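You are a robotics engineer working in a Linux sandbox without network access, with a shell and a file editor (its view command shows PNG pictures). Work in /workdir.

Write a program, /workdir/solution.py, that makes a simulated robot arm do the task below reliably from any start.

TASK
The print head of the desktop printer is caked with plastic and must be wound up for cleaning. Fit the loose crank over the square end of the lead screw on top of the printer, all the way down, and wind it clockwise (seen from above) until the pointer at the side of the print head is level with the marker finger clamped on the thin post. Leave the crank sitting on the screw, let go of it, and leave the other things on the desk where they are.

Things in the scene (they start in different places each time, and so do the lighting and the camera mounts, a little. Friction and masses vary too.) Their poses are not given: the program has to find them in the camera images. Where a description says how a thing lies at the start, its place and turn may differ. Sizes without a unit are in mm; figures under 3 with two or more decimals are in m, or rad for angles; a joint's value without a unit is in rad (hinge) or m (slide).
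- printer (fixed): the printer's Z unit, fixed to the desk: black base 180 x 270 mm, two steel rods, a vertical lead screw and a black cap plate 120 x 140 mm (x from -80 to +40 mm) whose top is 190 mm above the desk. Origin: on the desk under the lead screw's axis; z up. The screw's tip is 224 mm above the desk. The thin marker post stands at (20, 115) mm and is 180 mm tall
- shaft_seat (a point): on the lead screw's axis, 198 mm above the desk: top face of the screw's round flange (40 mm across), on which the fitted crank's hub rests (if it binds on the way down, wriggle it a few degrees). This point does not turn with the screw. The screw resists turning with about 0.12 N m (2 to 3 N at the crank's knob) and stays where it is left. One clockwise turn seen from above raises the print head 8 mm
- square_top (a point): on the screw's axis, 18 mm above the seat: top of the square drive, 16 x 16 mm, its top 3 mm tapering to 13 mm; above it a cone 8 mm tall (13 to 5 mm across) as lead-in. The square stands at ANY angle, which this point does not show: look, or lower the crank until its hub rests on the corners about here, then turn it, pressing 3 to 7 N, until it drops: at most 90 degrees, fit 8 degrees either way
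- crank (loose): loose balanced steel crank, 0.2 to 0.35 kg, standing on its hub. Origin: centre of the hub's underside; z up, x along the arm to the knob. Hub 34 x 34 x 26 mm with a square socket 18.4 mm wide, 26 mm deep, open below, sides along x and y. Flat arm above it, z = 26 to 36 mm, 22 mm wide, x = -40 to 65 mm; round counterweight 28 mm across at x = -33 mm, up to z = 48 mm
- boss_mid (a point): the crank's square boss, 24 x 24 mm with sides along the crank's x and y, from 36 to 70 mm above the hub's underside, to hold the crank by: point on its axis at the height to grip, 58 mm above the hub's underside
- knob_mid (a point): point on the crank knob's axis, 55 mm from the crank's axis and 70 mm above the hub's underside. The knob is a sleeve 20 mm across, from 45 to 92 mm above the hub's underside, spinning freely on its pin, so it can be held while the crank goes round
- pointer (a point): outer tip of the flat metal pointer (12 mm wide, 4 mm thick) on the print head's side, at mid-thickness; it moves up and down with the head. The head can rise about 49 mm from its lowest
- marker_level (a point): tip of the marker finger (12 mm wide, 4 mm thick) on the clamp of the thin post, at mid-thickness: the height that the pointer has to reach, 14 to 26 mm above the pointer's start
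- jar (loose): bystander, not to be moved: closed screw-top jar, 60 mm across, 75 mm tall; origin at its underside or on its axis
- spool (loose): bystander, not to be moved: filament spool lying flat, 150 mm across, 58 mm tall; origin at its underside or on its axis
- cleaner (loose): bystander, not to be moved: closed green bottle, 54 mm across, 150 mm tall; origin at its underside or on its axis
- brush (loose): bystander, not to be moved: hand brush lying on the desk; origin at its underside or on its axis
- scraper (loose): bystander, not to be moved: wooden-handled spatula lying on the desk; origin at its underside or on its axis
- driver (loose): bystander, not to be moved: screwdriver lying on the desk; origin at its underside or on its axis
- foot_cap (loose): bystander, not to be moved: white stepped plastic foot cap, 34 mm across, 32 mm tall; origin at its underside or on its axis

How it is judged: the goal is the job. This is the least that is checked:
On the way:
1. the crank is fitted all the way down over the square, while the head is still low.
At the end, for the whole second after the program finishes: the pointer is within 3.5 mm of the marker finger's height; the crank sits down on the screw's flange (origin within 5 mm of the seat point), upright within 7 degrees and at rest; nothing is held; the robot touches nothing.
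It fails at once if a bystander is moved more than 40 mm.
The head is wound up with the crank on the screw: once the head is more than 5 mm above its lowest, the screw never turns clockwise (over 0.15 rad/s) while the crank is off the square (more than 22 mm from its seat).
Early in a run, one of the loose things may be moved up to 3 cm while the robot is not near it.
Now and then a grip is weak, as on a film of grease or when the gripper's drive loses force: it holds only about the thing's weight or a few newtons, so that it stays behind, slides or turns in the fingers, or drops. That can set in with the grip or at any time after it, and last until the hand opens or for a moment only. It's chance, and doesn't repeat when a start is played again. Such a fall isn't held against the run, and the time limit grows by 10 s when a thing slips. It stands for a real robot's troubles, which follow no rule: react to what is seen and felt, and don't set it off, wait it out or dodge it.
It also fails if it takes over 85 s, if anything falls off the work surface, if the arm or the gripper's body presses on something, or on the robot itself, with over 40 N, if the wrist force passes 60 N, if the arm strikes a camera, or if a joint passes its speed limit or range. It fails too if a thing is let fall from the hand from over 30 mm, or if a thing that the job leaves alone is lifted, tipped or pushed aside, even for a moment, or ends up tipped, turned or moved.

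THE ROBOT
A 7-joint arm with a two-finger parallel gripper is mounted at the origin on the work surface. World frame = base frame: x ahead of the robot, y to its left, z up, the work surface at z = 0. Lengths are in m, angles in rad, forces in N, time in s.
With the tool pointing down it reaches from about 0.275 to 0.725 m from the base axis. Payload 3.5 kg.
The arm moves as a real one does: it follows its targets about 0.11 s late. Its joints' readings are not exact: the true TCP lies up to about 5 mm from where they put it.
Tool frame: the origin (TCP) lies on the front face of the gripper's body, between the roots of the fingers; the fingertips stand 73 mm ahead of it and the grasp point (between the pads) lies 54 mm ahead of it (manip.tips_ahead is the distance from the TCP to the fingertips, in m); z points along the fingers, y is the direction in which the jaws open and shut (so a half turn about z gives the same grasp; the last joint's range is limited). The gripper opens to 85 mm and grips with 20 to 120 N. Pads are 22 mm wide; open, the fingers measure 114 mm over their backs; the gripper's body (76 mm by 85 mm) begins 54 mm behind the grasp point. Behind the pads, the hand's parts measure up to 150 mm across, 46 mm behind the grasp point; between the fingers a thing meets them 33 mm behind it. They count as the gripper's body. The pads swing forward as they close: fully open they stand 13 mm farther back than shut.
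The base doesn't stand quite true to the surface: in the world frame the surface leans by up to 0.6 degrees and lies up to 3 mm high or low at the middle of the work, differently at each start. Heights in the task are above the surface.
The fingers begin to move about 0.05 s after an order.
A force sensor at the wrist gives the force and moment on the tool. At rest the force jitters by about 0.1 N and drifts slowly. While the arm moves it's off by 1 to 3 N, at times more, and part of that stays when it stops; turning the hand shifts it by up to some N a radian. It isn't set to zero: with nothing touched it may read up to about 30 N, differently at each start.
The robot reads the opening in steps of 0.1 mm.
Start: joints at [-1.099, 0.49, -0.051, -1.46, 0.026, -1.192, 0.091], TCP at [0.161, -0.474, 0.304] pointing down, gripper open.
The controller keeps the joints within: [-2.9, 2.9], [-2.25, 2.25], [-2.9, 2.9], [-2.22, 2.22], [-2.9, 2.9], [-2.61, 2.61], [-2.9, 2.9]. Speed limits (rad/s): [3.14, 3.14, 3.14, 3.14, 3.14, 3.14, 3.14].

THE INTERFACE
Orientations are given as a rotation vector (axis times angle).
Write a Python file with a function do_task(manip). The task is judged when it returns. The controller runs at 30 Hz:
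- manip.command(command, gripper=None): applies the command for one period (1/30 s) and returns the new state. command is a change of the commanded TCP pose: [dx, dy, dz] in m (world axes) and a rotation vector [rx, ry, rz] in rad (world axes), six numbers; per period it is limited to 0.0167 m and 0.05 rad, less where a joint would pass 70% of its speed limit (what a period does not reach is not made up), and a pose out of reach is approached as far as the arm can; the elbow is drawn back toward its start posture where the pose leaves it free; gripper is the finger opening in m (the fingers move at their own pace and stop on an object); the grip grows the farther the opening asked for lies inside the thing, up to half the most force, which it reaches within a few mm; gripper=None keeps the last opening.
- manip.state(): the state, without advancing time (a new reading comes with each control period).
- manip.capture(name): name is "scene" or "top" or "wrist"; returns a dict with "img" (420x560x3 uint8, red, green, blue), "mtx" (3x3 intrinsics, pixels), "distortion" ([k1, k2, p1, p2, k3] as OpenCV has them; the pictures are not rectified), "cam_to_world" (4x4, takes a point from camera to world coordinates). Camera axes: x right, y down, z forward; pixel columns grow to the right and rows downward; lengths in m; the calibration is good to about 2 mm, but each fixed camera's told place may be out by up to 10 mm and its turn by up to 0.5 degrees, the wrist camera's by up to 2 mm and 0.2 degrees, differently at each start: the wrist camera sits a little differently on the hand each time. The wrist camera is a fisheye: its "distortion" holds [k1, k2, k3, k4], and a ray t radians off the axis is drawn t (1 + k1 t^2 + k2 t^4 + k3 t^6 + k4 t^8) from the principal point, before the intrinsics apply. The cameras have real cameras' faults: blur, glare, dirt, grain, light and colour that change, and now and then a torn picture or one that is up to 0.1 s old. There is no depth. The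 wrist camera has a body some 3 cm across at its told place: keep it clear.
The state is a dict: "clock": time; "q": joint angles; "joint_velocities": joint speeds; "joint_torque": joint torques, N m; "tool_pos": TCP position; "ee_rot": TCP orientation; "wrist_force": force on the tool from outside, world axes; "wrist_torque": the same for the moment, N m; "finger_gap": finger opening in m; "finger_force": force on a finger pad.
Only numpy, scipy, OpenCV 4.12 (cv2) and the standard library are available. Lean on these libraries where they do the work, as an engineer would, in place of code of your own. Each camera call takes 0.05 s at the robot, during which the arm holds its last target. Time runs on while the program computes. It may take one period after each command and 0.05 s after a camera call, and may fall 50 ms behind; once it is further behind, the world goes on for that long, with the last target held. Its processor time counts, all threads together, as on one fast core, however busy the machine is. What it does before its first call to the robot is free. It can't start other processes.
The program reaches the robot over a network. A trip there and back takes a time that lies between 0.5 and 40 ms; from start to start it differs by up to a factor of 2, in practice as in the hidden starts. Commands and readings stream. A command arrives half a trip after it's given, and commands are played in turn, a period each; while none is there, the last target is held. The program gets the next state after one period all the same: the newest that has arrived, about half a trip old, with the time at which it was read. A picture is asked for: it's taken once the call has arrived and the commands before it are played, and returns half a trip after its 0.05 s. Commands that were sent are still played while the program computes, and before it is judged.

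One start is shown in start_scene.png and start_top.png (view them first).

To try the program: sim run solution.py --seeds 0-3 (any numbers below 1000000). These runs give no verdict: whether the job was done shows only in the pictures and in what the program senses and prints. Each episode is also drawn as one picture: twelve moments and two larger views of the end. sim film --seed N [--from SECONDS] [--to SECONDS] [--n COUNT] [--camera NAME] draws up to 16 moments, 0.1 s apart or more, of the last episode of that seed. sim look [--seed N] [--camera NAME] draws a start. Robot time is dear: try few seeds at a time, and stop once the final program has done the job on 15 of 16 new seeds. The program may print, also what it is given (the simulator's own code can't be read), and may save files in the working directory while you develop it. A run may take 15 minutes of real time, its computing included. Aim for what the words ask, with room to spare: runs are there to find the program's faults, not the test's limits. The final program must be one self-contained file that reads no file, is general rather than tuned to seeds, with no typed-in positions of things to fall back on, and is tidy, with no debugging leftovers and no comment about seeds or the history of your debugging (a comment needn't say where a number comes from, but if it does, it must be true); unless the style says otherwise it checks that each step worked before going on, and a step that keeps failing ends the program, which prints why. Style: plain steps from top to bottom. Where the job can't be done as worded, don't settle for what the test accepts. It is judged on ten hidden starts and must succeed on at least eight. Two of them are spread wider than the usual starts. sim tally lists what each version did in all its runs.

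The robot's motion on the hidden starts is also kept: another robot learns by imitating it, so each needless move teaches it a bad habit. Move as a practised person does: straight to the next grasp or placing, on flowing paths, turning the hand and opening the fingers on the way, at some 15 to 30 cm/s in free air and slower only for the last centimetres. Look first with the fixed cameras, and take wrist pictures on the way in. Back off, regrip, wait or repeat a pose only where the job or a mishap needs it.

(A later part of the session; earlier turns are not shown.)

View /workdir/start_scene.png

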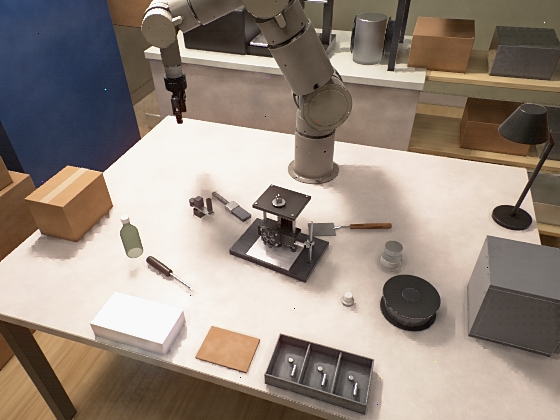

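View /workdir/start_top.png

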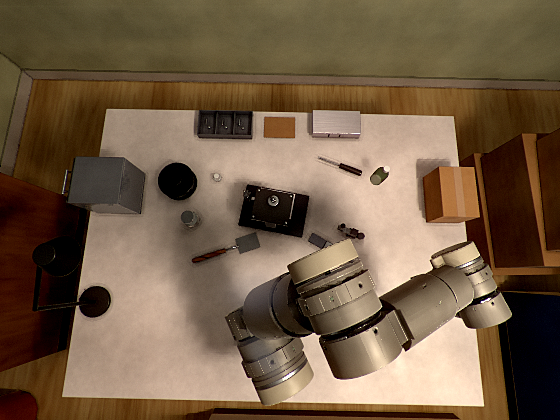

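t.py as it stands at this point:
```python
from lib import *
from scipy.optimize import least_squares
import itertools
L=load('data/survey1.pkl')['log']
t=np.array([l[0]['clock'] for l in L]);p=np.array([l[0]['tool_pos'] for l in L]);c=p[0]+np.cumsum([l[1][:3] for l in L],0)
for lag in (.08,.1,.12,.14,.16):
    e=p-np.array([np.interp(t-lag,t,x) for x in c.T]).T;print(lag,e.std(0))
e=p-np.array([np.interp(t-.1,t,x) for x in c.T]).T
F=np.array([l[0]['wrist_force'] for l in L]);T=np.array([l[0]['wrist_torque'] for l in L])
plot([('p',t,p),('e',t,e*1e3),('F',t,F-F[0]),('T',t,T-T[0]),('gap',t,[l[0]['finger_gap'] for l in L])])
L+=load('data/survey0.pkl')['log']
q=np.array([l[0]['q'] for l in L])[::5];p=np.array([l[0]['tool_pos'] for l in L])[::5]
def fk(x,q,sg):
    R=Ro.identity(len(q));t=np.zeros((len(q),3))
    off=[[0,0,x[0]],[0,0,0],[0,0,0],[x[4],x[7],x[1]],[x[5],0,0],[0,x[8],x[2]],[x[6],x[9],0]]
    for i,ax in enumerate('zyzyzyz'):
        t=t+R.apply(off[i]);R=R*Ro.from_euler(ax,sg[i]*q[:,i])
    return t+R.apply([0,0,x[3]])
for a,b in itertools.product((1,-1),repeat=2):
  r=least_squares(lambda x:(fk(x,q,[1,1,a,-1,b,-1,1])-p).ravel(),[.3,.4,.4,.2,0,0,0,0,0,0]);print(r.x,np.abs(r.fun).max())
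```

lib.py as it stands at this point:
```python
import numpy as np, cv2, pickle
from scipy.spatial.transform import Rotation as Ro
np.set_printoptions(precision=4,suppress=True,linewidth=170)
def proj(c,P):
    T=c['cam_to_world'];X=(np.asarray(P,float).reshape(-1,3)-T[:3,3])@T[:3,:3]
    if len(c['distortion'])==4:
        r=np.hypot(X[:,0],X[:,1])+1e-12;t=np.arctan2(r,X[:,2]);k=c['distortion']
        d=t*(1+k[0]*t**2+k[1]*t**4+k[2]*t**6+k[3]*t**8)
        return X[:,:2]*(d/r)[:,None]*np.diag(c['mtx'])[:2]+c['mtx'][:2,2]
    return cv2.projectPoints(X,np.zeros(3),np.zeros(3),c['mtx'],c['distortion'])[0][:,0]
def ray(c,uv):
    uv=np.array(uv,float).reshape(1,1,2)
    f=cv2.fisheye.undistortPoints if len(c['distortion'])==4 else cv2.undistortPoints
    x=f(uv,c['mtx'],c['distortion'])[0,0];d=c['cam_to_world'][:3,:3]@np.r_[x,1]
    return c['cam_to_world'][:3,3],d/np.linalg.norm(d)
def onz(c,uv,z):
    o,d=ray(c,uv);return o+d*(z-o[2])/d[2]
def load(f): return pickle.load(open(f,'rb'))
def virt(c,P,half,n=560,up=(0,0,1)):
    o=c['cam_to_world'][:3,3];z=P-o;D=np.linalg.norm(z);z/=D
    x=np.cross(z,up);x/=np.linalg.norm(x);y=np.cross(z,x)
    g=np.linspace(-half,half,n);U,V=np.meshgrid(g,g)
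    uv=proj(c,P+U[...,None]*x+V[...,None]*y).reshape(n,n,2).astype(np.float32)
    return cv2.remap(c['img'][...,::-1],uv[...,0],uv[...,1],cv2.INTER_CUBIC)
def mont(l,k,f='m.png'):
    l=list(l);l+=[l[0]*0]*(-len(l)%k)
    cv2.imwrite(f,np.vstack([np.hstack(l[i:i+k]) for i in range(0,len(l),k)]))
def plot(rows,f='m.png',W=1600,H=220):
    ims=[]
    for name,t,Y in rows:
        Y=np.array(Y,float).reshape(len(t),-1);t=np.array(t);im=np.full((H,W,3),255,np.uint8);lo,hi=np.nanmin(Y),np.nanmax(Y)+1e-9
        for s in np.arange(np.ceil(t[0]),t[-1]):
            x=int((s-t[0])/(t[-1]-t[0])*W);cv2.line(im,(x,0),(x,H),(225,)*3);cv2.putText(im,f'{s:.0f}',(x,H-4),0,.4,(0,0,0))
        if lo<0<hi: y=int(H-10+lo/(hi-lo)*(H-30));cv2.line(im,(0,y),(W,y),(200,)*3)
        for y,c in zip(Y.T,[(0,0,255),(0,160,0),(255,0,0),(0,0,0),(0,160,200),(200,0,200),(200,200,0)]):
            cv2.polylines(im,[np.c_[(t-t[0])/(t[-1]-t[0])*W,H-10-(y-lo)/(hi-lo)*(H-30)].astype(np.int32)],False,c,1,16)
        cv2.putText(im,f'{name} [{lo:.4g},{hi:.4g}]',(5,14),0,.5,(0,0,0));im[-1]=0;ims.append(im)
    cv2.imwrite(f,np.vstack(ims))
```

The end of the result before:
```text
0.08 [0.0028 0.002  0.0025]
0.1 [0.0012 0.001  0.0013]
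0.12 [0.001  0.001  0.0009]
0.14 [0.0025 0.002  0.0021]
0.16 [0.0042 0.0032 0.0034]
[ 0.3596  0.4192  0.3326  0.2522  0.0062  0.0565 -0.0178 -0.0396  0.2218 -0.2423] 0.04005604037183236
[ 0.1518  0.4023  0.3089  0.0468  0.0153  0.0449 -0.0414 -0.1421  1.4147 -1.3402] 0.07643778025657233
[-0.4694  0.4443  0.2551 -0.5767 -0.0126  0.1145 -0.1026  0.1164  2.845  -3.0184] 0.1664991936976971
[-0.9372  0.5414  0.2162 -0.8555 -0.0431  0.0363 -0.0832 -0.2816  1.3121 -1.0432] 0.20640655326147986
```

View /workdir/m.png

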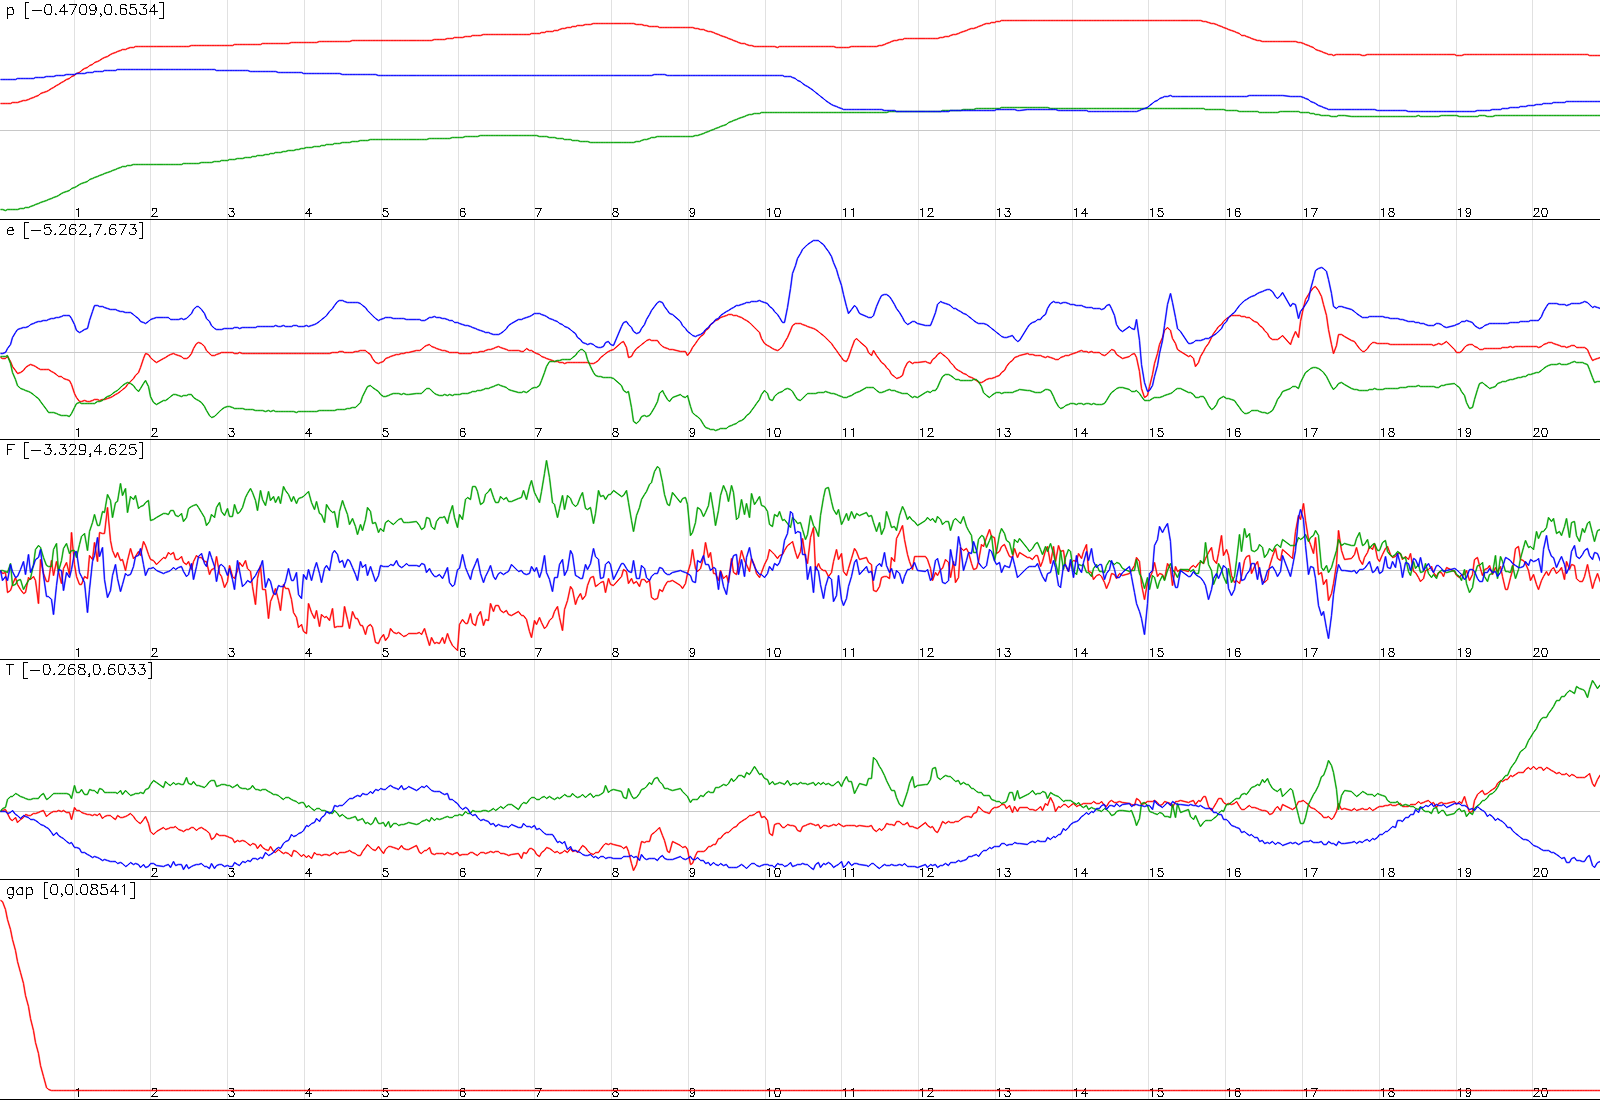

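```bash
cd /workdir; cat > vis.py <<'E'
import cv2
import numpy as np
from scipy.spatial.transform import Rotation

cv2.setNumThreads(1)
MM = 0.001


def pose(xyz=(0, 0, 0), yaw=0.0, rotvec=None):
    """4x4 transform from a position and either a yaw or a rotation vector."""
    T = np.eye(4)
    T[:3, :3] = cv2.Rodrigues(np.array((0, 0, yaw) if rotvec is None else rotvec, float))[0]
    T[:3, 3] = xyz
    return T


def apply(T, points):
    return np.asarray(points) @ T[:3, :3].T + T[:3, 3]


def yaw_of(T):
    return np.arctan2(T[1, 0], T[0, 0])


def wrap(angle):
    return (angle + np.pi) % (2 * np.pi) - np.pi


# ---------------------------------------------------------------- shapes (given in mm)

DARK, EITHER, BRIGHT = -1, 0, 1  # how a part looks against what lies behind it


class Prism:
    """Upright convex prism over a counter-clockwise outline."""

    def __init__(self, outline, z0, z1, tone):
        n = len(outline)
        self.tone = tone
        self.low = np.c_[outline, np.full(n, z0)] * MM
        self.high = np.c_[outline, np.full(n, z1)] * MM
        self.corners = np.r_[self.low, self.high]
        sides = np.cross(np.roll(self.low, -1, 0) - self.low, (0, 0, 1))
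        self.normals = np.r_[sides / np.linalg.norm(sides, axis=1)[:, None], [(0, 0, 1), (0, 0, -1)]]
        self.offsets = (self.corners @ self.normals.T).max(0)

    def edges(self):
        """Each edge as: its two ends, the two faces that meet in it, whether it is a sharp one."""
        n = len(self.low)
        for i in range(n):
            yield self.high[i - 1], self.high[i], (i - 1) % n, n, True
            yield self.low[i - 1], self.low[i], (i - 1) % n, n + 1, True
            yield self.low[i], self.high[i], (i - 1) % n, i, n == 4


def box(x0, x1, y0, y1, z0, z1, tone=DARK):
    return Prism([(x0, y0), (x1, y0), (x1, y1), (x0, y1)], z0, z1, tone)


def cylinder(x, y, radius, z0, z1, tone=DARK):
    n = int(np.clip(radius + 5, 8, 24))
    a = np.arange(n) * 2 * np.pi / n
    radius /= np.sqrt(np.sinc(2 / n))  # the polygon gets the circle's area
    return Prism(np.c_[x + radius * np.cos(a), y + radius * np.sin(a)], z0, z1, tone)


class Model:
    """Prisms with points sampled along their edges; `blockers` only hide things."""

    def __init__(self, parts, spacing, blockers=()):
        self.parts = parts
        solids = [*parts, *blockers]
        self.normals = np.vstack([s.normals for s in solids])
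        self.offsets = np.hstack([s.offsets for s in solids])
        self.first_face = np.cumsum([0] + [len(s.offsets) for s in solids[:-1]])
        rows = []
        for part, first in zip(parts, self.first_face):
            for a, b, f, g, sharp in part.edges():
                length = np.linalg.norm(b - a)
                n = max(1, round(length / (spacing * MM)))
                rows += [[*(a + (b - a) * (k + 0.5) / n), *(b - a) / length, first + f, first + g, sharp, part.tone]
                         for k in range(n)]
        rows = np.array(rows)
        self.points, self.tangents, self.faces = rows[:, :3], rows[:, 3:6], rows[:, 6:8].astype(int)
        self.sharp, self.tones = rows[:, 8] > 0, rows[:, 9]

    def hides(self, eye, points):
        """Which of the points have a solid between them and the eye."""
        height = points @ self.normals.T - self.offsets + 1e-5
        rate = (eye - points) @ self.normals.T
        t = -height / np.where(rate == 0, 1e-12, rate)
        enter = np.maximum.reduceat(np.where(rate < 0, t, 0), self.first_face, axis=1)
        leave = np.minimum.reduceat(np.where(rate < 0, 1, t), self.first_face, axis=1)
        return (np.maximum(enter, 0) < leave).any(1)

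    def edges_from(self, eye):
        """Edge points seen from the eye, their outward directions and the tone to expect inside."""
        facing = (self.normals @ eye > self.offsets)[self.faces]
        outline = facing[:, 0] != facing[:, 1]
        keep = np.flatnonzero(outline | (facing.all(1) & self.sharp))
        keep = keep[~self.hides(eye, self.points[keep])]
        out = np.cross(self.tangents[keep], eye - self.points[keep])
        out *= np.sign((out * self.normals[self.faces[keep]].sum(1)).sum(1) + 1e-12)[:, None]
        out /= np.linalg.norm(out, axis=1)[:, None]
        return self.points[keep], self.tangents[keep], out, np.where(outline, self.tones, EITHER)[keep]


BASE = box(-90, 90, -135, 135, 0, 19)
CAP = box(-80, 40, -70, 70, 180, 190)
BED = box(-25, 85, -75, 75, 19, 22, BRIGHT)
POST = cylinder(20, 115, 4, 26, 180, EITHER)
POST_FOOT = cylinder(20, 115, 8, 19, 26, BRIGHT)
FLANGE = cylinder(0, 0, 20, 190, 198, BRIGHT)
BOLTS = [cylinder(x, y, 3.6, 190, 192.5, BRIGHT) for x in (30, -70) for y in (60, -60)]
TOWER = box(-75, 40, -60, 60, 22, 180)  # roughly what stands between base and cap
PRINTER = Model([BASE, CAP, BED, POST, POST_FOOT, FLANGE, *BOLTS], 7, [TOWER])
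PRINTER_BULK = Model([BASE, CAP, TOWER], 50)
CRANK = Model([box(-17, 17, -17, 17, 0, 26), box(-40, 65, -11, 11, 26, 36, EITHER),
               box(-12, 12, -12, 12, 36, 70), cylinder(-33, 0, 14, 26, 48),
               cylinder(55, 0, 10, 45, 92)], 4)


# ---------------------------------------------------------------- pictures

class View:
    """One picture with its calibration."""

    def __init__(self, shot, blockers=()):
        self.K, self.D, self.T = shot["mtx"], shot["distortion"], shot["cam_to_world"]
        self.lens = cv2.fisheye if len(self.D) == 4 else cv2
        self.eye = self.T[:3, 3]
        self.gray = cv2.cvtColor(shot["img"], cv2.COLOR_RGB2GRAY).astype(np.float32)
        self.blockers = list(blockers)  # (model, pose) of things in the line of sight

    def project(self, points):
        local = (np.reshape(points, (-1, 3)) - self.eye) @ self.T[:3, :3]
        local[:, 2] = np.maximum(local[:, 2], 1e-3)
        return self.lens.projectPoints(local[None], np.zeros(3), np.zeros(3), self.K, self.D)[0].reshape(-1, 2)

    def sees(self, points):
        uv = self.project(points)
        seen = ((uv > 6) & (uv < np.array(self.gray.shape[::-1]) - 7)).all(1)
        for model, T in self.blockers:
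            inverse = np.linalg.inv(T)
            seen &= ~model.hides(apply(inverse, self.eye), apply(inverse, points))
        return seen

    def on_plane(self, corner, cell, size, frame=np.eye(4)):
        """The picture resampled on a level grid of `frame`: columns along x, rows along y."""
        T = np.linalg.inv(self.T) @ frame
        H = np.c_[T[:3, :2] * cell, apply(T, corner)]
        mx, my = self.lens.initUndistortRectifyMap(self.K, self.D, np.linalg.inv(H), np.eye(3), size, cv2.CV_32FC1)
        return cv2.remap(self.gray, mx, my, cv2.INTER_LINEAR, borderMode=cv2.BORDER_REPLICATE)


def cast(eye, points, z):
    """Where points appear, seen from the eye, on the level plane at height z."""
    return eye[:2] + (points[:, :2] - eye[:2]) * ((eye[2] - z) / (eye[2] - points[:, 2:]))


def fill_hull(canvas, xy, value):
    cv2.fillConvexPoly(canvas, cv2.convexHull(np.int32(np.round(xy * 16))), value, cv2.LINE_8, 4)


def darkness(patch, cells):
    """How much darker than the surrounding desk each cell is, for things under `cells` across."""
    desk = cv2.morphologyEx(cv2.blur(patch, (3, 3)), cv2.MORPH_CLOSE, np.ones((cells | 1, cells | 1), np.uint8))
    return np.clip((0.85 - patch / (desk + 1)) / 0.45, 0, 1)


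def outline_scores(view, model, centre, cells, cell, yaws):
    """Score[yaw, row, column] for a dark upright model standing up to `cells` cells from the centre."""
    corners = np.vstack([p.corners for p in model.parts])
    z = centre[2] + corners[:, 2].mean()
    radius = np.linalg.norm(corners[:, :2], axis=1).max()
    slant = np.linalg.norm(centre[:2] - view.eye[:2]) / (view.eye[2] - z)
    half = int((1.25 * radius + 0.6 * slant * np.ptp(corners[:, 2])) / cell) + 5
    size = 2 * (half + cells) + 1
    patch = view.on_plane(np.r_[centre[:2] - (half + cells) * cell, z], cell, (size, size))
    dark = darkness(patch, int(2 * radius / cell))
    scores = []
    for yaw in yaws:
        T, shape = pose(centre, yaw), np.zeros((2 * half + 1, 2 * half + 1), np.float32)
        for part in model.parts:
            fill_hull(shape, (cast(view.eye, apply(T, part.corners), z) - centre[:2]) / cell + half,
                      1.0 if part.tone == DARK else 0.7)
        rim = cv2.dilate(np.float32(shape > 0), np.ones((7, 7), np.uint8)) - (shape > 0)
        scores.append(cv2.matchTemplate(dark, shape / shape.sum() - rim / rim.sum(), cv2.TM_CCORR))
    return np.array(scores)


def match_outline(views, model, centre, span, cell, yaws, slack=1):
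    """Best upright pose within `span` of the centre and its score; views may disagree by `slack` cells."""
    cells = round(span / cell)
    total = 0
    for view in views:
        scores = outline_scores(view, model, centre, cells, cell, yaws)
        total = total + (0.2 * scores + 0.8 * maximum_filter(scores, (1, slack, slack))) / len(views)
    k, row, column = np.unravel_index(total.argmax(), total.shape)
    return pose(centre + np.array([column - cells, row - cells, 0]) * cell, yaws[k]), total.max()


def edge_profiles(view, model, T, reach):
    """For the model's visible edge points: the edge strength at offsets across the edge, in pixels."""
    points, tangents, out, tones = model.edges_from(apply(np.linalg.inv(T), view.eye))
    seen = view.sees(apply(T, points))
    points, tangents, out, tones = points[seen], tangents[seen], out[seen], tones[seen]
    uv, along, aside = view.project(apply(T, [points, points + MM * tangents, points + MM * out])).reshape(3, -1, 2)
    normals = (along - uv)[:, ::-1] * (1, -1)
    normals *= (np.sign((normals * (aside - uv)).sum(1)) / np.linalg.norm(normals, axis=1))[:, None]
    offsets = np.arange(-reach - 0.75, reach + 0.8, 0.25)
    gray = 0
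    for side in (-1, 0, 1):
        at = np.float32((uv + side * normals[:, ::-1] * (1, -1))[:, None] + offsets[:, None] * normals[:, None])
        gray = gray + cv2.remap(view.gray, at[..., 0], at[..., 1], cv2.INTER_CUBIC) / 3
    step = (gray[:, :-6] - gray[:, 6:]) / (gray.mean() + 10)
    strength = np.where(tones[:, None] * step < 0, 0.35, 1) * np.abs(step)
    return points, uv, normals, offsets[3:-3], strength


def fit_edges(view, model, T, play, reaches):
    """Pull the model's edges onto the picture's. `play` is the expected error of T along and about
    the world axes; `reaches` are the search distances in pixels. Gives the pose and the share of edges found."""
    play, moved = np.array(play, float), np.zeros(6)
    for reach in reaches:
        points, uv, normals, offsets, strength = edge_profiles(view, model, T, reach)
        world = apply(T, points)
        shifts = (view.project(world + 1e-4 * np.eye(3)[:, None]).reshape(3, -1, 2) - uv) / 1e-4
        slope = (shifts * normals).sum(2).T
        J = np.c_[slope, np.cross(world - T[:3, 3], slope)] * play
        peaks = np.where(strength >= maximum_filter(strength, (1, 5)), np.sqrt(strength), 0)
        peaks[:, [0, -1]] = 0
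        x = np.zeros(6)
        for spread in np.geomspace(reach, max(0.6, reach / 4), 5):
            weights = peaks / (1 + ((offsets - (J @ x)[:, None]) / spread) ** 2) ** 2
            w, target = weights.max(1) ** 2 / spread ** 2, offsets[weights.argmax(1)]
            x = np.linalg.solve(J.T @ (J * w[:, None]) + np.eye(6), J.T @ (w * target) - moved)
        moved += x
        T = pose(T[:3, 3] + (x * play)[:3], rotvec=(x * play)[3:]) @ pose(-T[:3, 3]) @ T
    near = np.abs(offsets - (J @ x)[:, None]) < 0.8
    return T, np.mean((peaks * near).max(1) ** 2 > 0.07)


# ---------------------------------------------------------------- finding things with the fixed cameras

AREA_CORNER, AREA_CELL, AREA_SIZE = np.array([0.1, -0.7]), 0.005, (160, 280)
TURN = np.radians(np.arange(0, 360, 10))


def dark_spots(views, z, inner, outer, count, avoid=()):
    """Places at height z where all views show a dark thing about `inner` across."""
    heat = 0
    for view in views:
        dark = darkness(view.on_plane(np.r_[AREA_CORNER, z], AREA_CELL, AREA_SIZE), int(2 * outer / AREA_CELL))
        heat = heat + cv2.blur(dark, (int(inner / AREA_CELL) | 1,) * 2) - cv2.blur(dark, (int(outer / AREA_CELL) | 1,) * 2)
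    xy = AREA_CORNER + AREA_CELL * np.indices(AREA_SIZE).T
    distance = np.linalg.norm(xy, axis=2)
    heat[(distance < 0.25) | (distance > 0.78)] = -1
    for outline in avoid:
        fill_hull(heat, (outline[:, :2] - AREA_CORNER) / AREA_CELL, -1)
    spots = []
    for _ in range(count):
        column, row = cv2.minMaxLoc(heat)[3]
        spots.append(np.r_[xy[row, column], 0])
        cv2.circle(heat, (column, row), int(0.05 / AREA_CELL), -1, -1)
    return spots


def find_printer(top, scene):
    """The printer's pose as the top camera tells it; shifts the scene camera to agree."""
    spot = dark_spots([top, scene], 0.05, 0.17, 0.33, 1)[0]
    rough, _ = match_outline([top, scene], PRINTER_BULK, spot, 0.08, 0.006, TURN[::1], slack=5)
    fits = []
    for view in (top, scene):
        T, _ = match_outline([view], PRINTER_BULK, rough[:3, 3], 0.032, 0.004, yaw_of(rough) + np.radians([-8, -4, 0, 4, 8]))
        fits.append(fit_edges(view, PRINTER, T, (0.01, 0.01, 0.002, 0.005, 0.005, 0.05), (3, 2)))
    scene.T = pose(fits[0][0][:3, 3] - fits[1][0][:3, 3]) @ scene.T
    scene.eye = scene.T[:3, 3]
    return fits


def find_crank(top, scene, printer):
    spots = dark_spots([top, scene], 0.045, 0.045, 0.11, 5, [apply(printer, BASE.low)])
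    return sorted((match_outline([top, scene], CRANK, s, 0.036, 0.003, TURN[::2], slack=5) for s in spots), key=lambda m: -m[1])
E
sed -i 's/^from scipy.spatial/from scipy.ndimage import maximum_filter\n&/' vis.py
cat >> lib.py <<'E'
def overlay(c,items,centre,w,n=380,gam=.7):
    import vis as S
    v=S.View(c) if isinstance(c,dict) else c
    u0=v.project(centre)[0];sc=n/2/w
    im=cv2.warpAffine(v.gray,np.array([[sc,0,n/2-sc*u0[0]],[0,sc,n/2-sc*u0[1]]]),(n,n),flags=cv2.INTER_CUBIC)
    im=cv2.cvtColor((255*np.clip(im/255.,0,1)**gam).astype(np.uint8),cv2.COLOR_GRAY2BGR)
    for (m,T),col in zip(items,[(0,0,255),(0,255,0),(255,100,0)]):
        p=S.apply(T,m.edges_from(S.apply(np.linalg.inv(T),v.eye))[0]);p=p[v.sees(p)]
        if len(p):
          for q in (v.project(p)-u0)*sc+n/2: cv2.circle(im,(int(round(q[0])),int(round(q[1]))),1,col,-1)
    return im
E
cat > t.py <<'E'
from lib import *
from vis import *
import time
ims=[]
for i in range(16):
    C=load(f'data/s{i}.pkl')['caps'];t=time.process_time()
    top,scene=View(C[1]),View(C[0]);f=find_printer(top,scene);t1=time.process_time();P=f[0][0];m=find_crank(top,scene,P)
    print(i,P[:3,3],f'{np.degrees(yaw_of(P)):.1f} {np.degrees(yaw_of(f[1][0])):.1f}',(f[1][0]-P)[:2,3],f'{f[0][1]:.2f} {f[1][1]:.2f}',m[0][0][:2,3],round(np.degrees(yaw_of(m[0][0]))),np.round([x[1] for x in m],2),f'{t1-t:.2f} {time.process_time()-t1:.2f}')
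    ims+=[overlay(scene,[(PRINTER,P)],P[:3,3]+[0,0,.08],60,240),overlay(top,[(CRANK,m[0][0])],m[0][0][:3,3],30,240),overlay(scene,[(CRANK,m[0][0])],m[0][0][:3,3],35,240)]
mont(ims,6)
E
OMP_NUM_THREADS=1 python3 t.py
```

View /workdir/m.png

```text
0 [ 0.6547  0.4791 -0.    ] 8.4 -7.4 [-0.0074  0.0128] 0.24 0.15 [ 0.636 -0.353] 40 [0.54 0.53 0.41 0.4  0.33] 0.10 0.15
1 [ 0.5809 -0.0782 -0.0025] 11.6 12.0 [ 0.0192 -0.0113] 0.92 0.77 [ 0.432 -0.444] 40 [0.65 0.63 0.48 0.35 0.32] 0.09 0.15
2 [ 0.6322  0.4341 -0.    ] -168.4 -167.5 [-0.0086  0.0337] 0.24 0.11 [0.357 0.344] -20 [0.6  0.58 0.38 0.37 0.32] 0.09 0.14
3 [ 0.5955 -0.0885 -0.0006] 3.8 3.2 [0.0008 0.0074] 0.89 0.86 [0.448 0.331] -140 [0.58 0.49 0.42 0.38 0.33] 0.09 0.14
4 [0.5419 0.4219 0.0001] 115.9 113.6 [0.0108 0.0084] 0.20 0.10 [ 0.536 -0.342] 60 [0.6  0.43 0.42 0.32 0.28] 0.09 0.14
5 [ 0.5798  0.1401 -0.0026] -10.1 -9.4 [-0.0042 -0.0062] 0.95 0.90 [ 0.587 -0.357] 140 [0.69 0.62 0.44 0.3  0.29] 0.09 0.14
6 [ 0.5753  0.3724 -0.0001] 119.0 101.9 [0.0412 0.0237] 0.34 0.10 [ 0.682 -0.311] 60 [0.55 0.55 0.52 0.41 0.39] 0.09 0.14
7 [0.6243 0.4318 0.0002] 89.8 87.3 [-0.0398  0.0088] 0.15 0.05 [ 0.673 -0.42 ] 60 [0.47 0.41 0.38 0.35 0.21] 0.09 0.14
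8 [0.5179 0.405  0.0001] 119.9 128.3 [0.0041 0.0075] 0.29 0.12 [ 0.494 -0.239] -80 [0.52 0.46 0.45 0.38 0.27] 0.09 0.15
9 [0.632  0.5134 0.0001] -6.6 -17.9 [ 0.0038 -0.0161] 0.47 0.09 [ 0.673 -0.294] 60 [0.44 0.42 0.37 0.35 0.34] 0.09 0.15
10 [ 0.6271 -0.1084 -0.0012] -16.2 -16.1 [0.0016 0.0075] 0.87 0.91 [0.511 0.268] -80 [0.65 0.45 0.43 0.39 0.36] 0.09 0.14
11 [ 0.6166  0.3795 -0.0001] -12.9 -5.3 [-0.0171 -0.0093] 0.23 0.11 [ 0.65 -0.45] 60 [0.48 0.37 0.31 0.27 0.16] 0.09 0.15
12 [ 0.6015  0.4286 -0.    ] 91.0 103.7 [-0.0026 -0.0206] 0.18 0.13 [0.433 0.344] 0 [0.47 0.46 0.43 0.37 0.3 ] 0.09 0.15
13 [0.5634 0.0558 0.0011] -11.0 -11.3 [-0.0163 -0.0048] 0.96 0.86 [0.56  0.436] 160 [0.57 0.56 0.48 0.42 0.41] 0.09 0.15
14 [ 0.6039  0.4566 -0.0002] 110.0 100.2 [0.0045 0.007 ] 0.25 0.16 [ 0.681 -0.255] 40 [0.53 0.48 0.44 0.37 0.33] 0.09 0.14
15 [0.6148 0.4011 0.    ] -21.1 -12.1 [0.005 0.001] 0.24 0.10 [ 0.639 -0.282] 40 [0.51 0.49 0.42 0.42 0.35] 0.09 0.15
```

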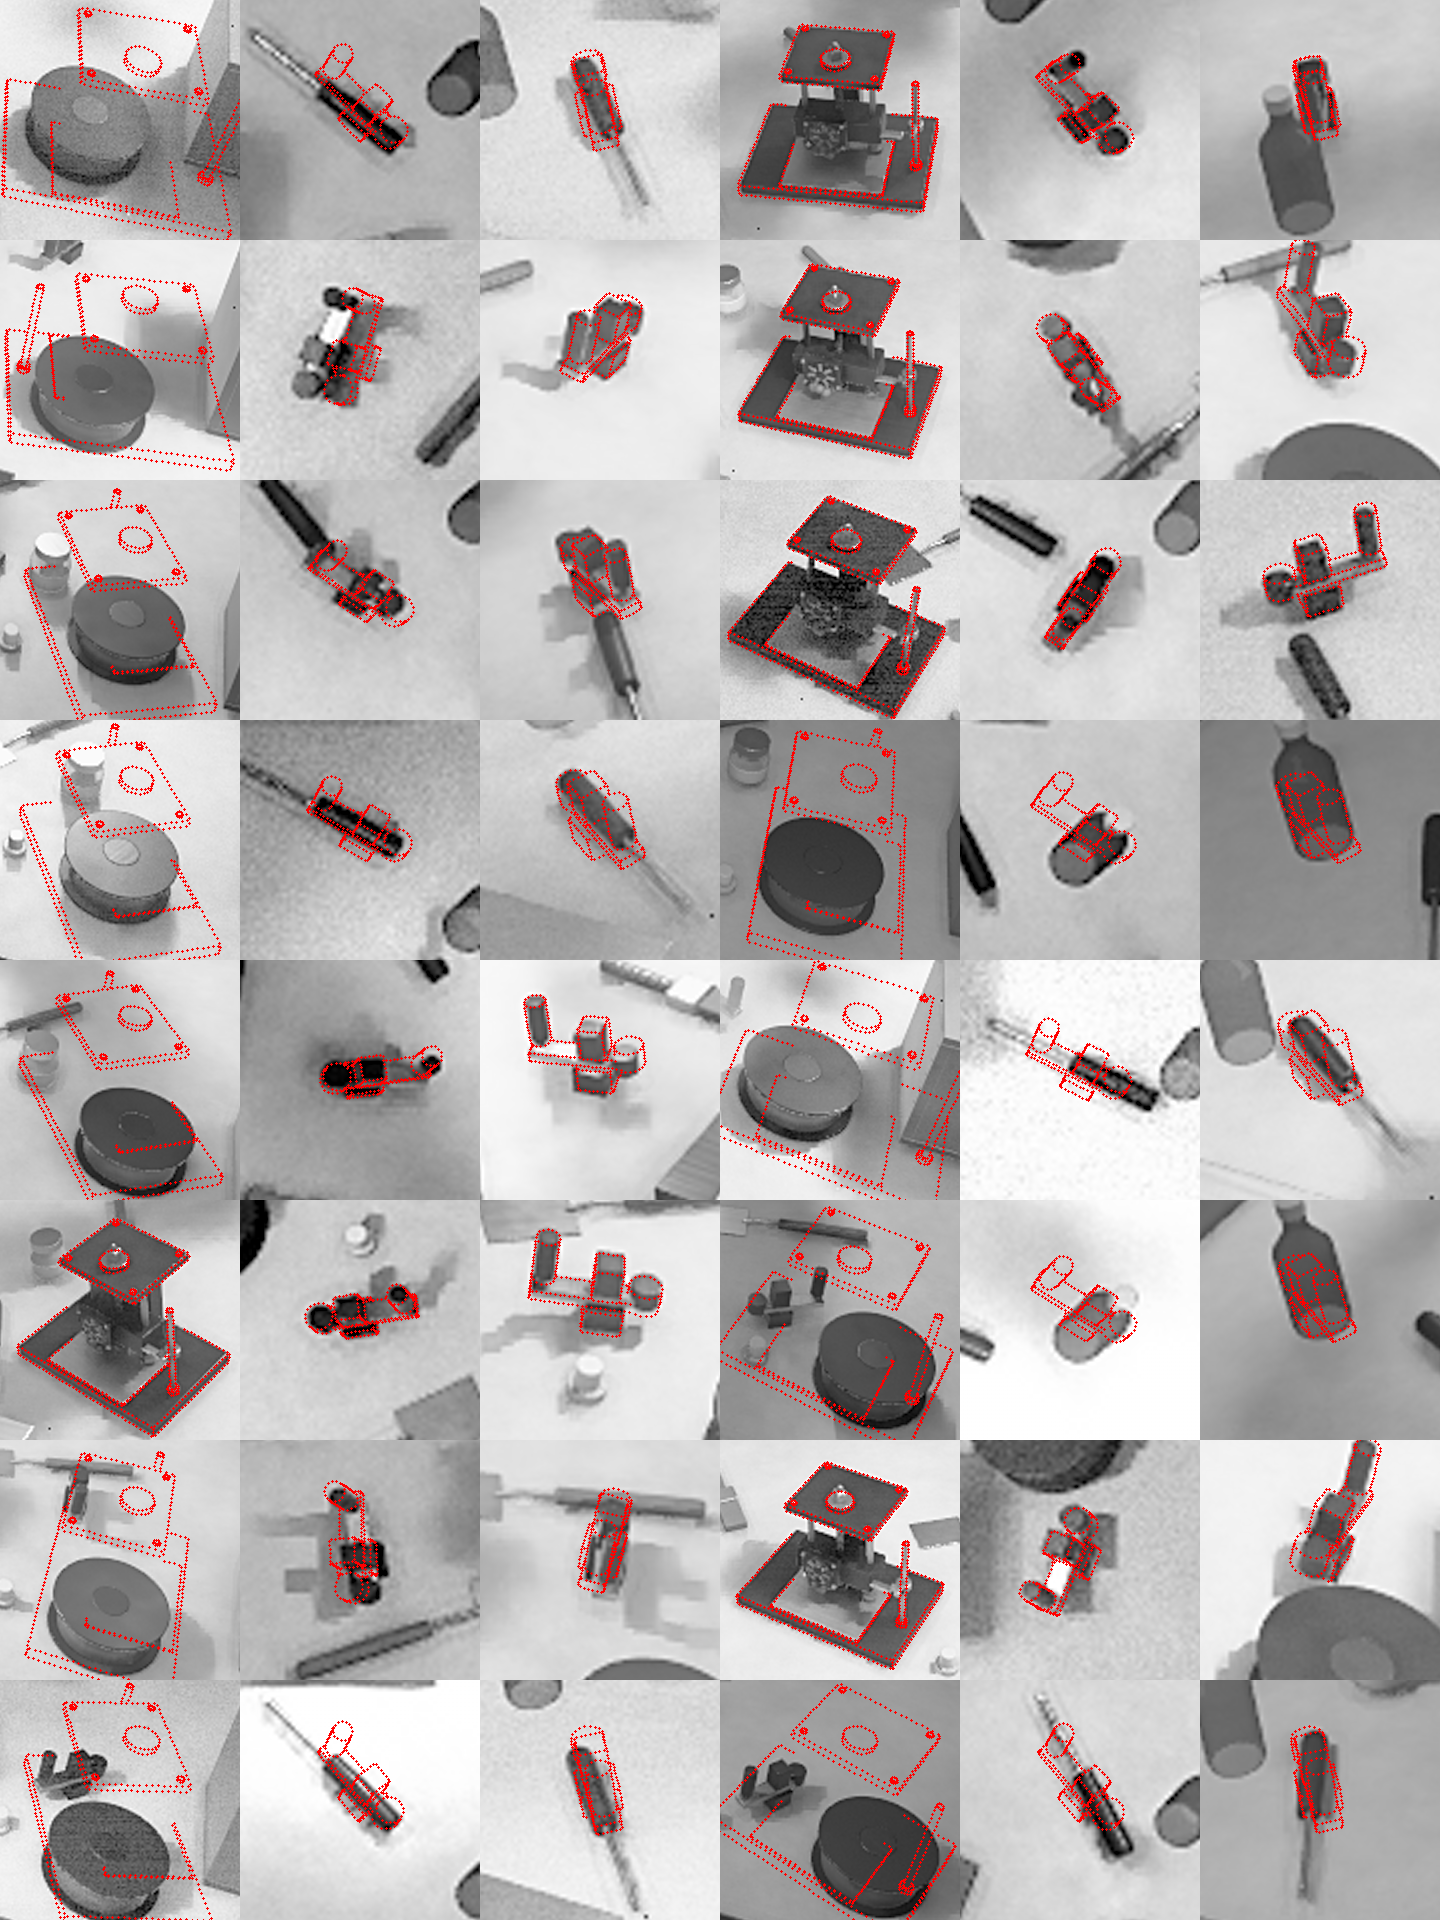

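```bash
cd /workdir; python3 - <<'E'
s=open('vis.py').read()
i=s.index('def find_printer')
s=s[:i]+'''def find_printer(top, scene):
    """The printer's pose as the top camera tells it; shifts the scene camera to agree."""
    spots = dark_spots([top, scene], 0.03, 0.23, 0.42, 2)
    rough, _ = max((match_outline([top, scene], PRINTER_BULK, s, 0.09, 0.009, TURN, slack=3) for s in spots), key=lambda m: m[1])
    fits = []
    for view in (top, scene):
        T, _ = match_outline([view], PRINTER_BULK, rough[:3, 3], 0.032, 0.004, yaw_of(rough) + np.radians([-8, -4, 0, 4, 8]))
        fits.append(fit_edges(view, PRINTER, T, (0.01, 0.01, 0.002, 0.005, 0.005, 0.05), (3, 2)))
    scene.T = pose(fits[0][0][:3, 3] - fits[1][0][:3, 3]) @ scene.T
    scene.eye = scene.T[:3, 3]
    return fits


def find_crank(top, scene, printer):
    found = []
    for spot in dark_spots([top, scene], 0.045, 0.045, 0.11, 5, [apply(printer, BASE.low)]):
        T, score = match_outline([top, scene], CRANK, spot, 0.036, 0.003, TURN[::2], slack=3)
        fits = [fit_edges(v, CRANK, T, (0.006, 0.006, 0.001, 0.002, 0.002, 0.15), (2.5, 1.5)) for v in (top, scene)]
        found.append((fits[0][0], score + fits[0][1] + fits[1][1], score, fits[0][1], fits[1][1]))
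    return sorted(found, key=lambda m: -m[1])
'''
s=s.replace("int(0.05 / AREA_CELL), -1","int(1.1 * inner / AREA_CELL), -1")
open('vis.py','w').write(s)
E
sed -i 's/np.round(\[x\[1\] for x in m\],2)/np.round([x[1:] for x in m[:3]],2).tolist()/;s/,(f\[1\]\[0\]-P)\[:2,3\]//' t.py;  OMP_NUM_THREADS=1 python3 t.py
```

View /workdir/m.png

```text
0 [ 0.5139 -0.0392  0.0008] -22.5 -21.9 0.91 0.92 [0.503  0.2369] 53 [[2.3, 0.62, 0.85, 0.82], [2.29, 0.61, 0.85, 0.82], [1.46, 0.47, 0.45, 0.54]] 0.12 0.18
1 [ 0.581  -0.0782 -0.0026] 11.7 11.8 0.92 0.82 [ 0.4311 -0.4443] 32 [[2.26, 0.63, 0.94, 0.69], [2.17, 0.65, 0.93, 0.59], [1.01, 0.48, 0.27, 0.25]] 0.12 0.19
2 [ 0.5494 -0.0958  0.0002] -18.7 -17.8 0.91 0.71 [0.364  0.3725] -26 [[2.31, 0.53, 0.91, 0.87], [2.24, 0.5, 0.92, 0.82], [1.38, 0.5, 0.41, 0.47]] 0.12 0.19
3 [ 0.5956 -0.0885 -0.0008] 3.8 3.2 0.88 0.86 [0.4465 0.3309] -148 [[2.12, 0.57, 0.74, 0.8], [1.21, 0.47, 0.3, 0.44], [1.02, 0.41, 0.27, 0.35]] 0.12 0.18
4 [ 0.5001  0.1009 -0.0037] -19.6 -19.0 0.89 0.56 [ 0.5407 -0.3322] 63 [[2.44, 0.67, 0.92, 0.85], [2.44, 0.66, 0.92, 0.86], [1.2, 0.4, 0.45, 0.34]] 0.12 0.19
5 [ 0.5798  0.1401 -0.0025] -10.1 -9.3 0.95 0.89 [ 0.5812 -0.3509] 140 [[2.42, 0.66, 0.89, 0.87], [2.38, 0.61, 0.89, 0.88], [1.19, 0.28, 0.46, 0.45]] 0.12 0.18
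6 [ 0.6277  0.0505 -0.0003] -5.5 -5.3 0.95 0.95 [ 0.4691 -0.3769] 12 [[2.37, 0.63, 0.92, 0.83], [2.37, 0.6, 0.91, 0.86], [1.28, 0.32, 0.69, 0.27]] 0.12 0.18
7 [ 0.6139 -0.0595 -0.0005] -12.5 -12.8 0.91 0.90 [ 0.4552 -0.2532] -129 [[2.25, 0.6, 0.86, 0.78], [1.36, 0.46, 0.49, 0.41], [1.17, 0.41, 0.37, 0.39]] 0.12 0.18
8 [ 0.5587  0.031  -0.0005] -8.9 -9.0 0.93 0.83 [ 0.4924 -0.2376] -88 [[2.29, 0.52, 0.85, 0.92], [1.32, 0.47, 0.47, 0.38], [1.15, 0.38, 0.4, 0.38]] 0.12 0.19
9 [ 0.6854  0.0188 -0.0028] 12.6 13.0 0.91 0.85 [0.4975 0.2991] 58 [[2.15, 0.53, 0.9, 0.73], [1.19, 0.24, 0.62, 0.33], [1.17, 0.37, 0.41, 0.38]] 0.12 0.18
10 [ 0.6272 -0.1084 -0.0014] -16.2 -16.1 0.87 0.90 [0.5106 0.2659] -79 [[2.48, 0.65, 0.88, 0.95], [1.51, 0.45, 0.65, 0.41], [1.34, 0.36, 0.59, 0.38]] 0.12 0.19
11 [ 0.4325 -0.1115 -0.001 ] -21.3 -22.6 0.84 0.80 [0.5463 0.2891] 118 [[2.4, 0.62, 0.86, 0.92], [0.91, 0.45, 0.18, 0.29], [0.9, 0.36, 0.44, 0.1]] 0.12 0.18
12 [ 0.5083 -0.0072  0.0001] -14.9 -15.5 0.96 0.81 [0.4278 0.3339] 7 [[2.21, 0.5, 0.89, 0.81], [1.3, 0.51, 0.53, 0.26], [1.09, 0.28, 0.5, 0.31]] 0.12 0.19
13 [0.5634 0.0558 0.0012] -11.0 -11.2 0.96 0.88 [0.5633 0.4395] 164 [[2.4, 0.57, 0.93, 0.9], [1.78, 0.53, 0.65, 0.6], [1.54, 0.41, 0.6, 0.53]] 0.12 0.19
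14 [ 0.6228  0.1128 -0.0002] 16.9 16.6 0.86 0.90 [0.5308 0.4091] -49 [[2.38, 0.65, 0.89, 0.84], [1.5, 0.51, 0.57, 0.42], [1.35, 0.4, 0.31, 0.64]] 0.12 0.19
15 [ 0.5229 -0.015  -0.0016] -20.6 -20.7 0.93 0.63 [0.5761 0.3201] -42 [[2.15, 0.65, 0.94, 0.55], [1.56, 0.51, 0.63, 0.42], [1.19, 0.48, 0.29, 0.42]] 0.12 0.18
```

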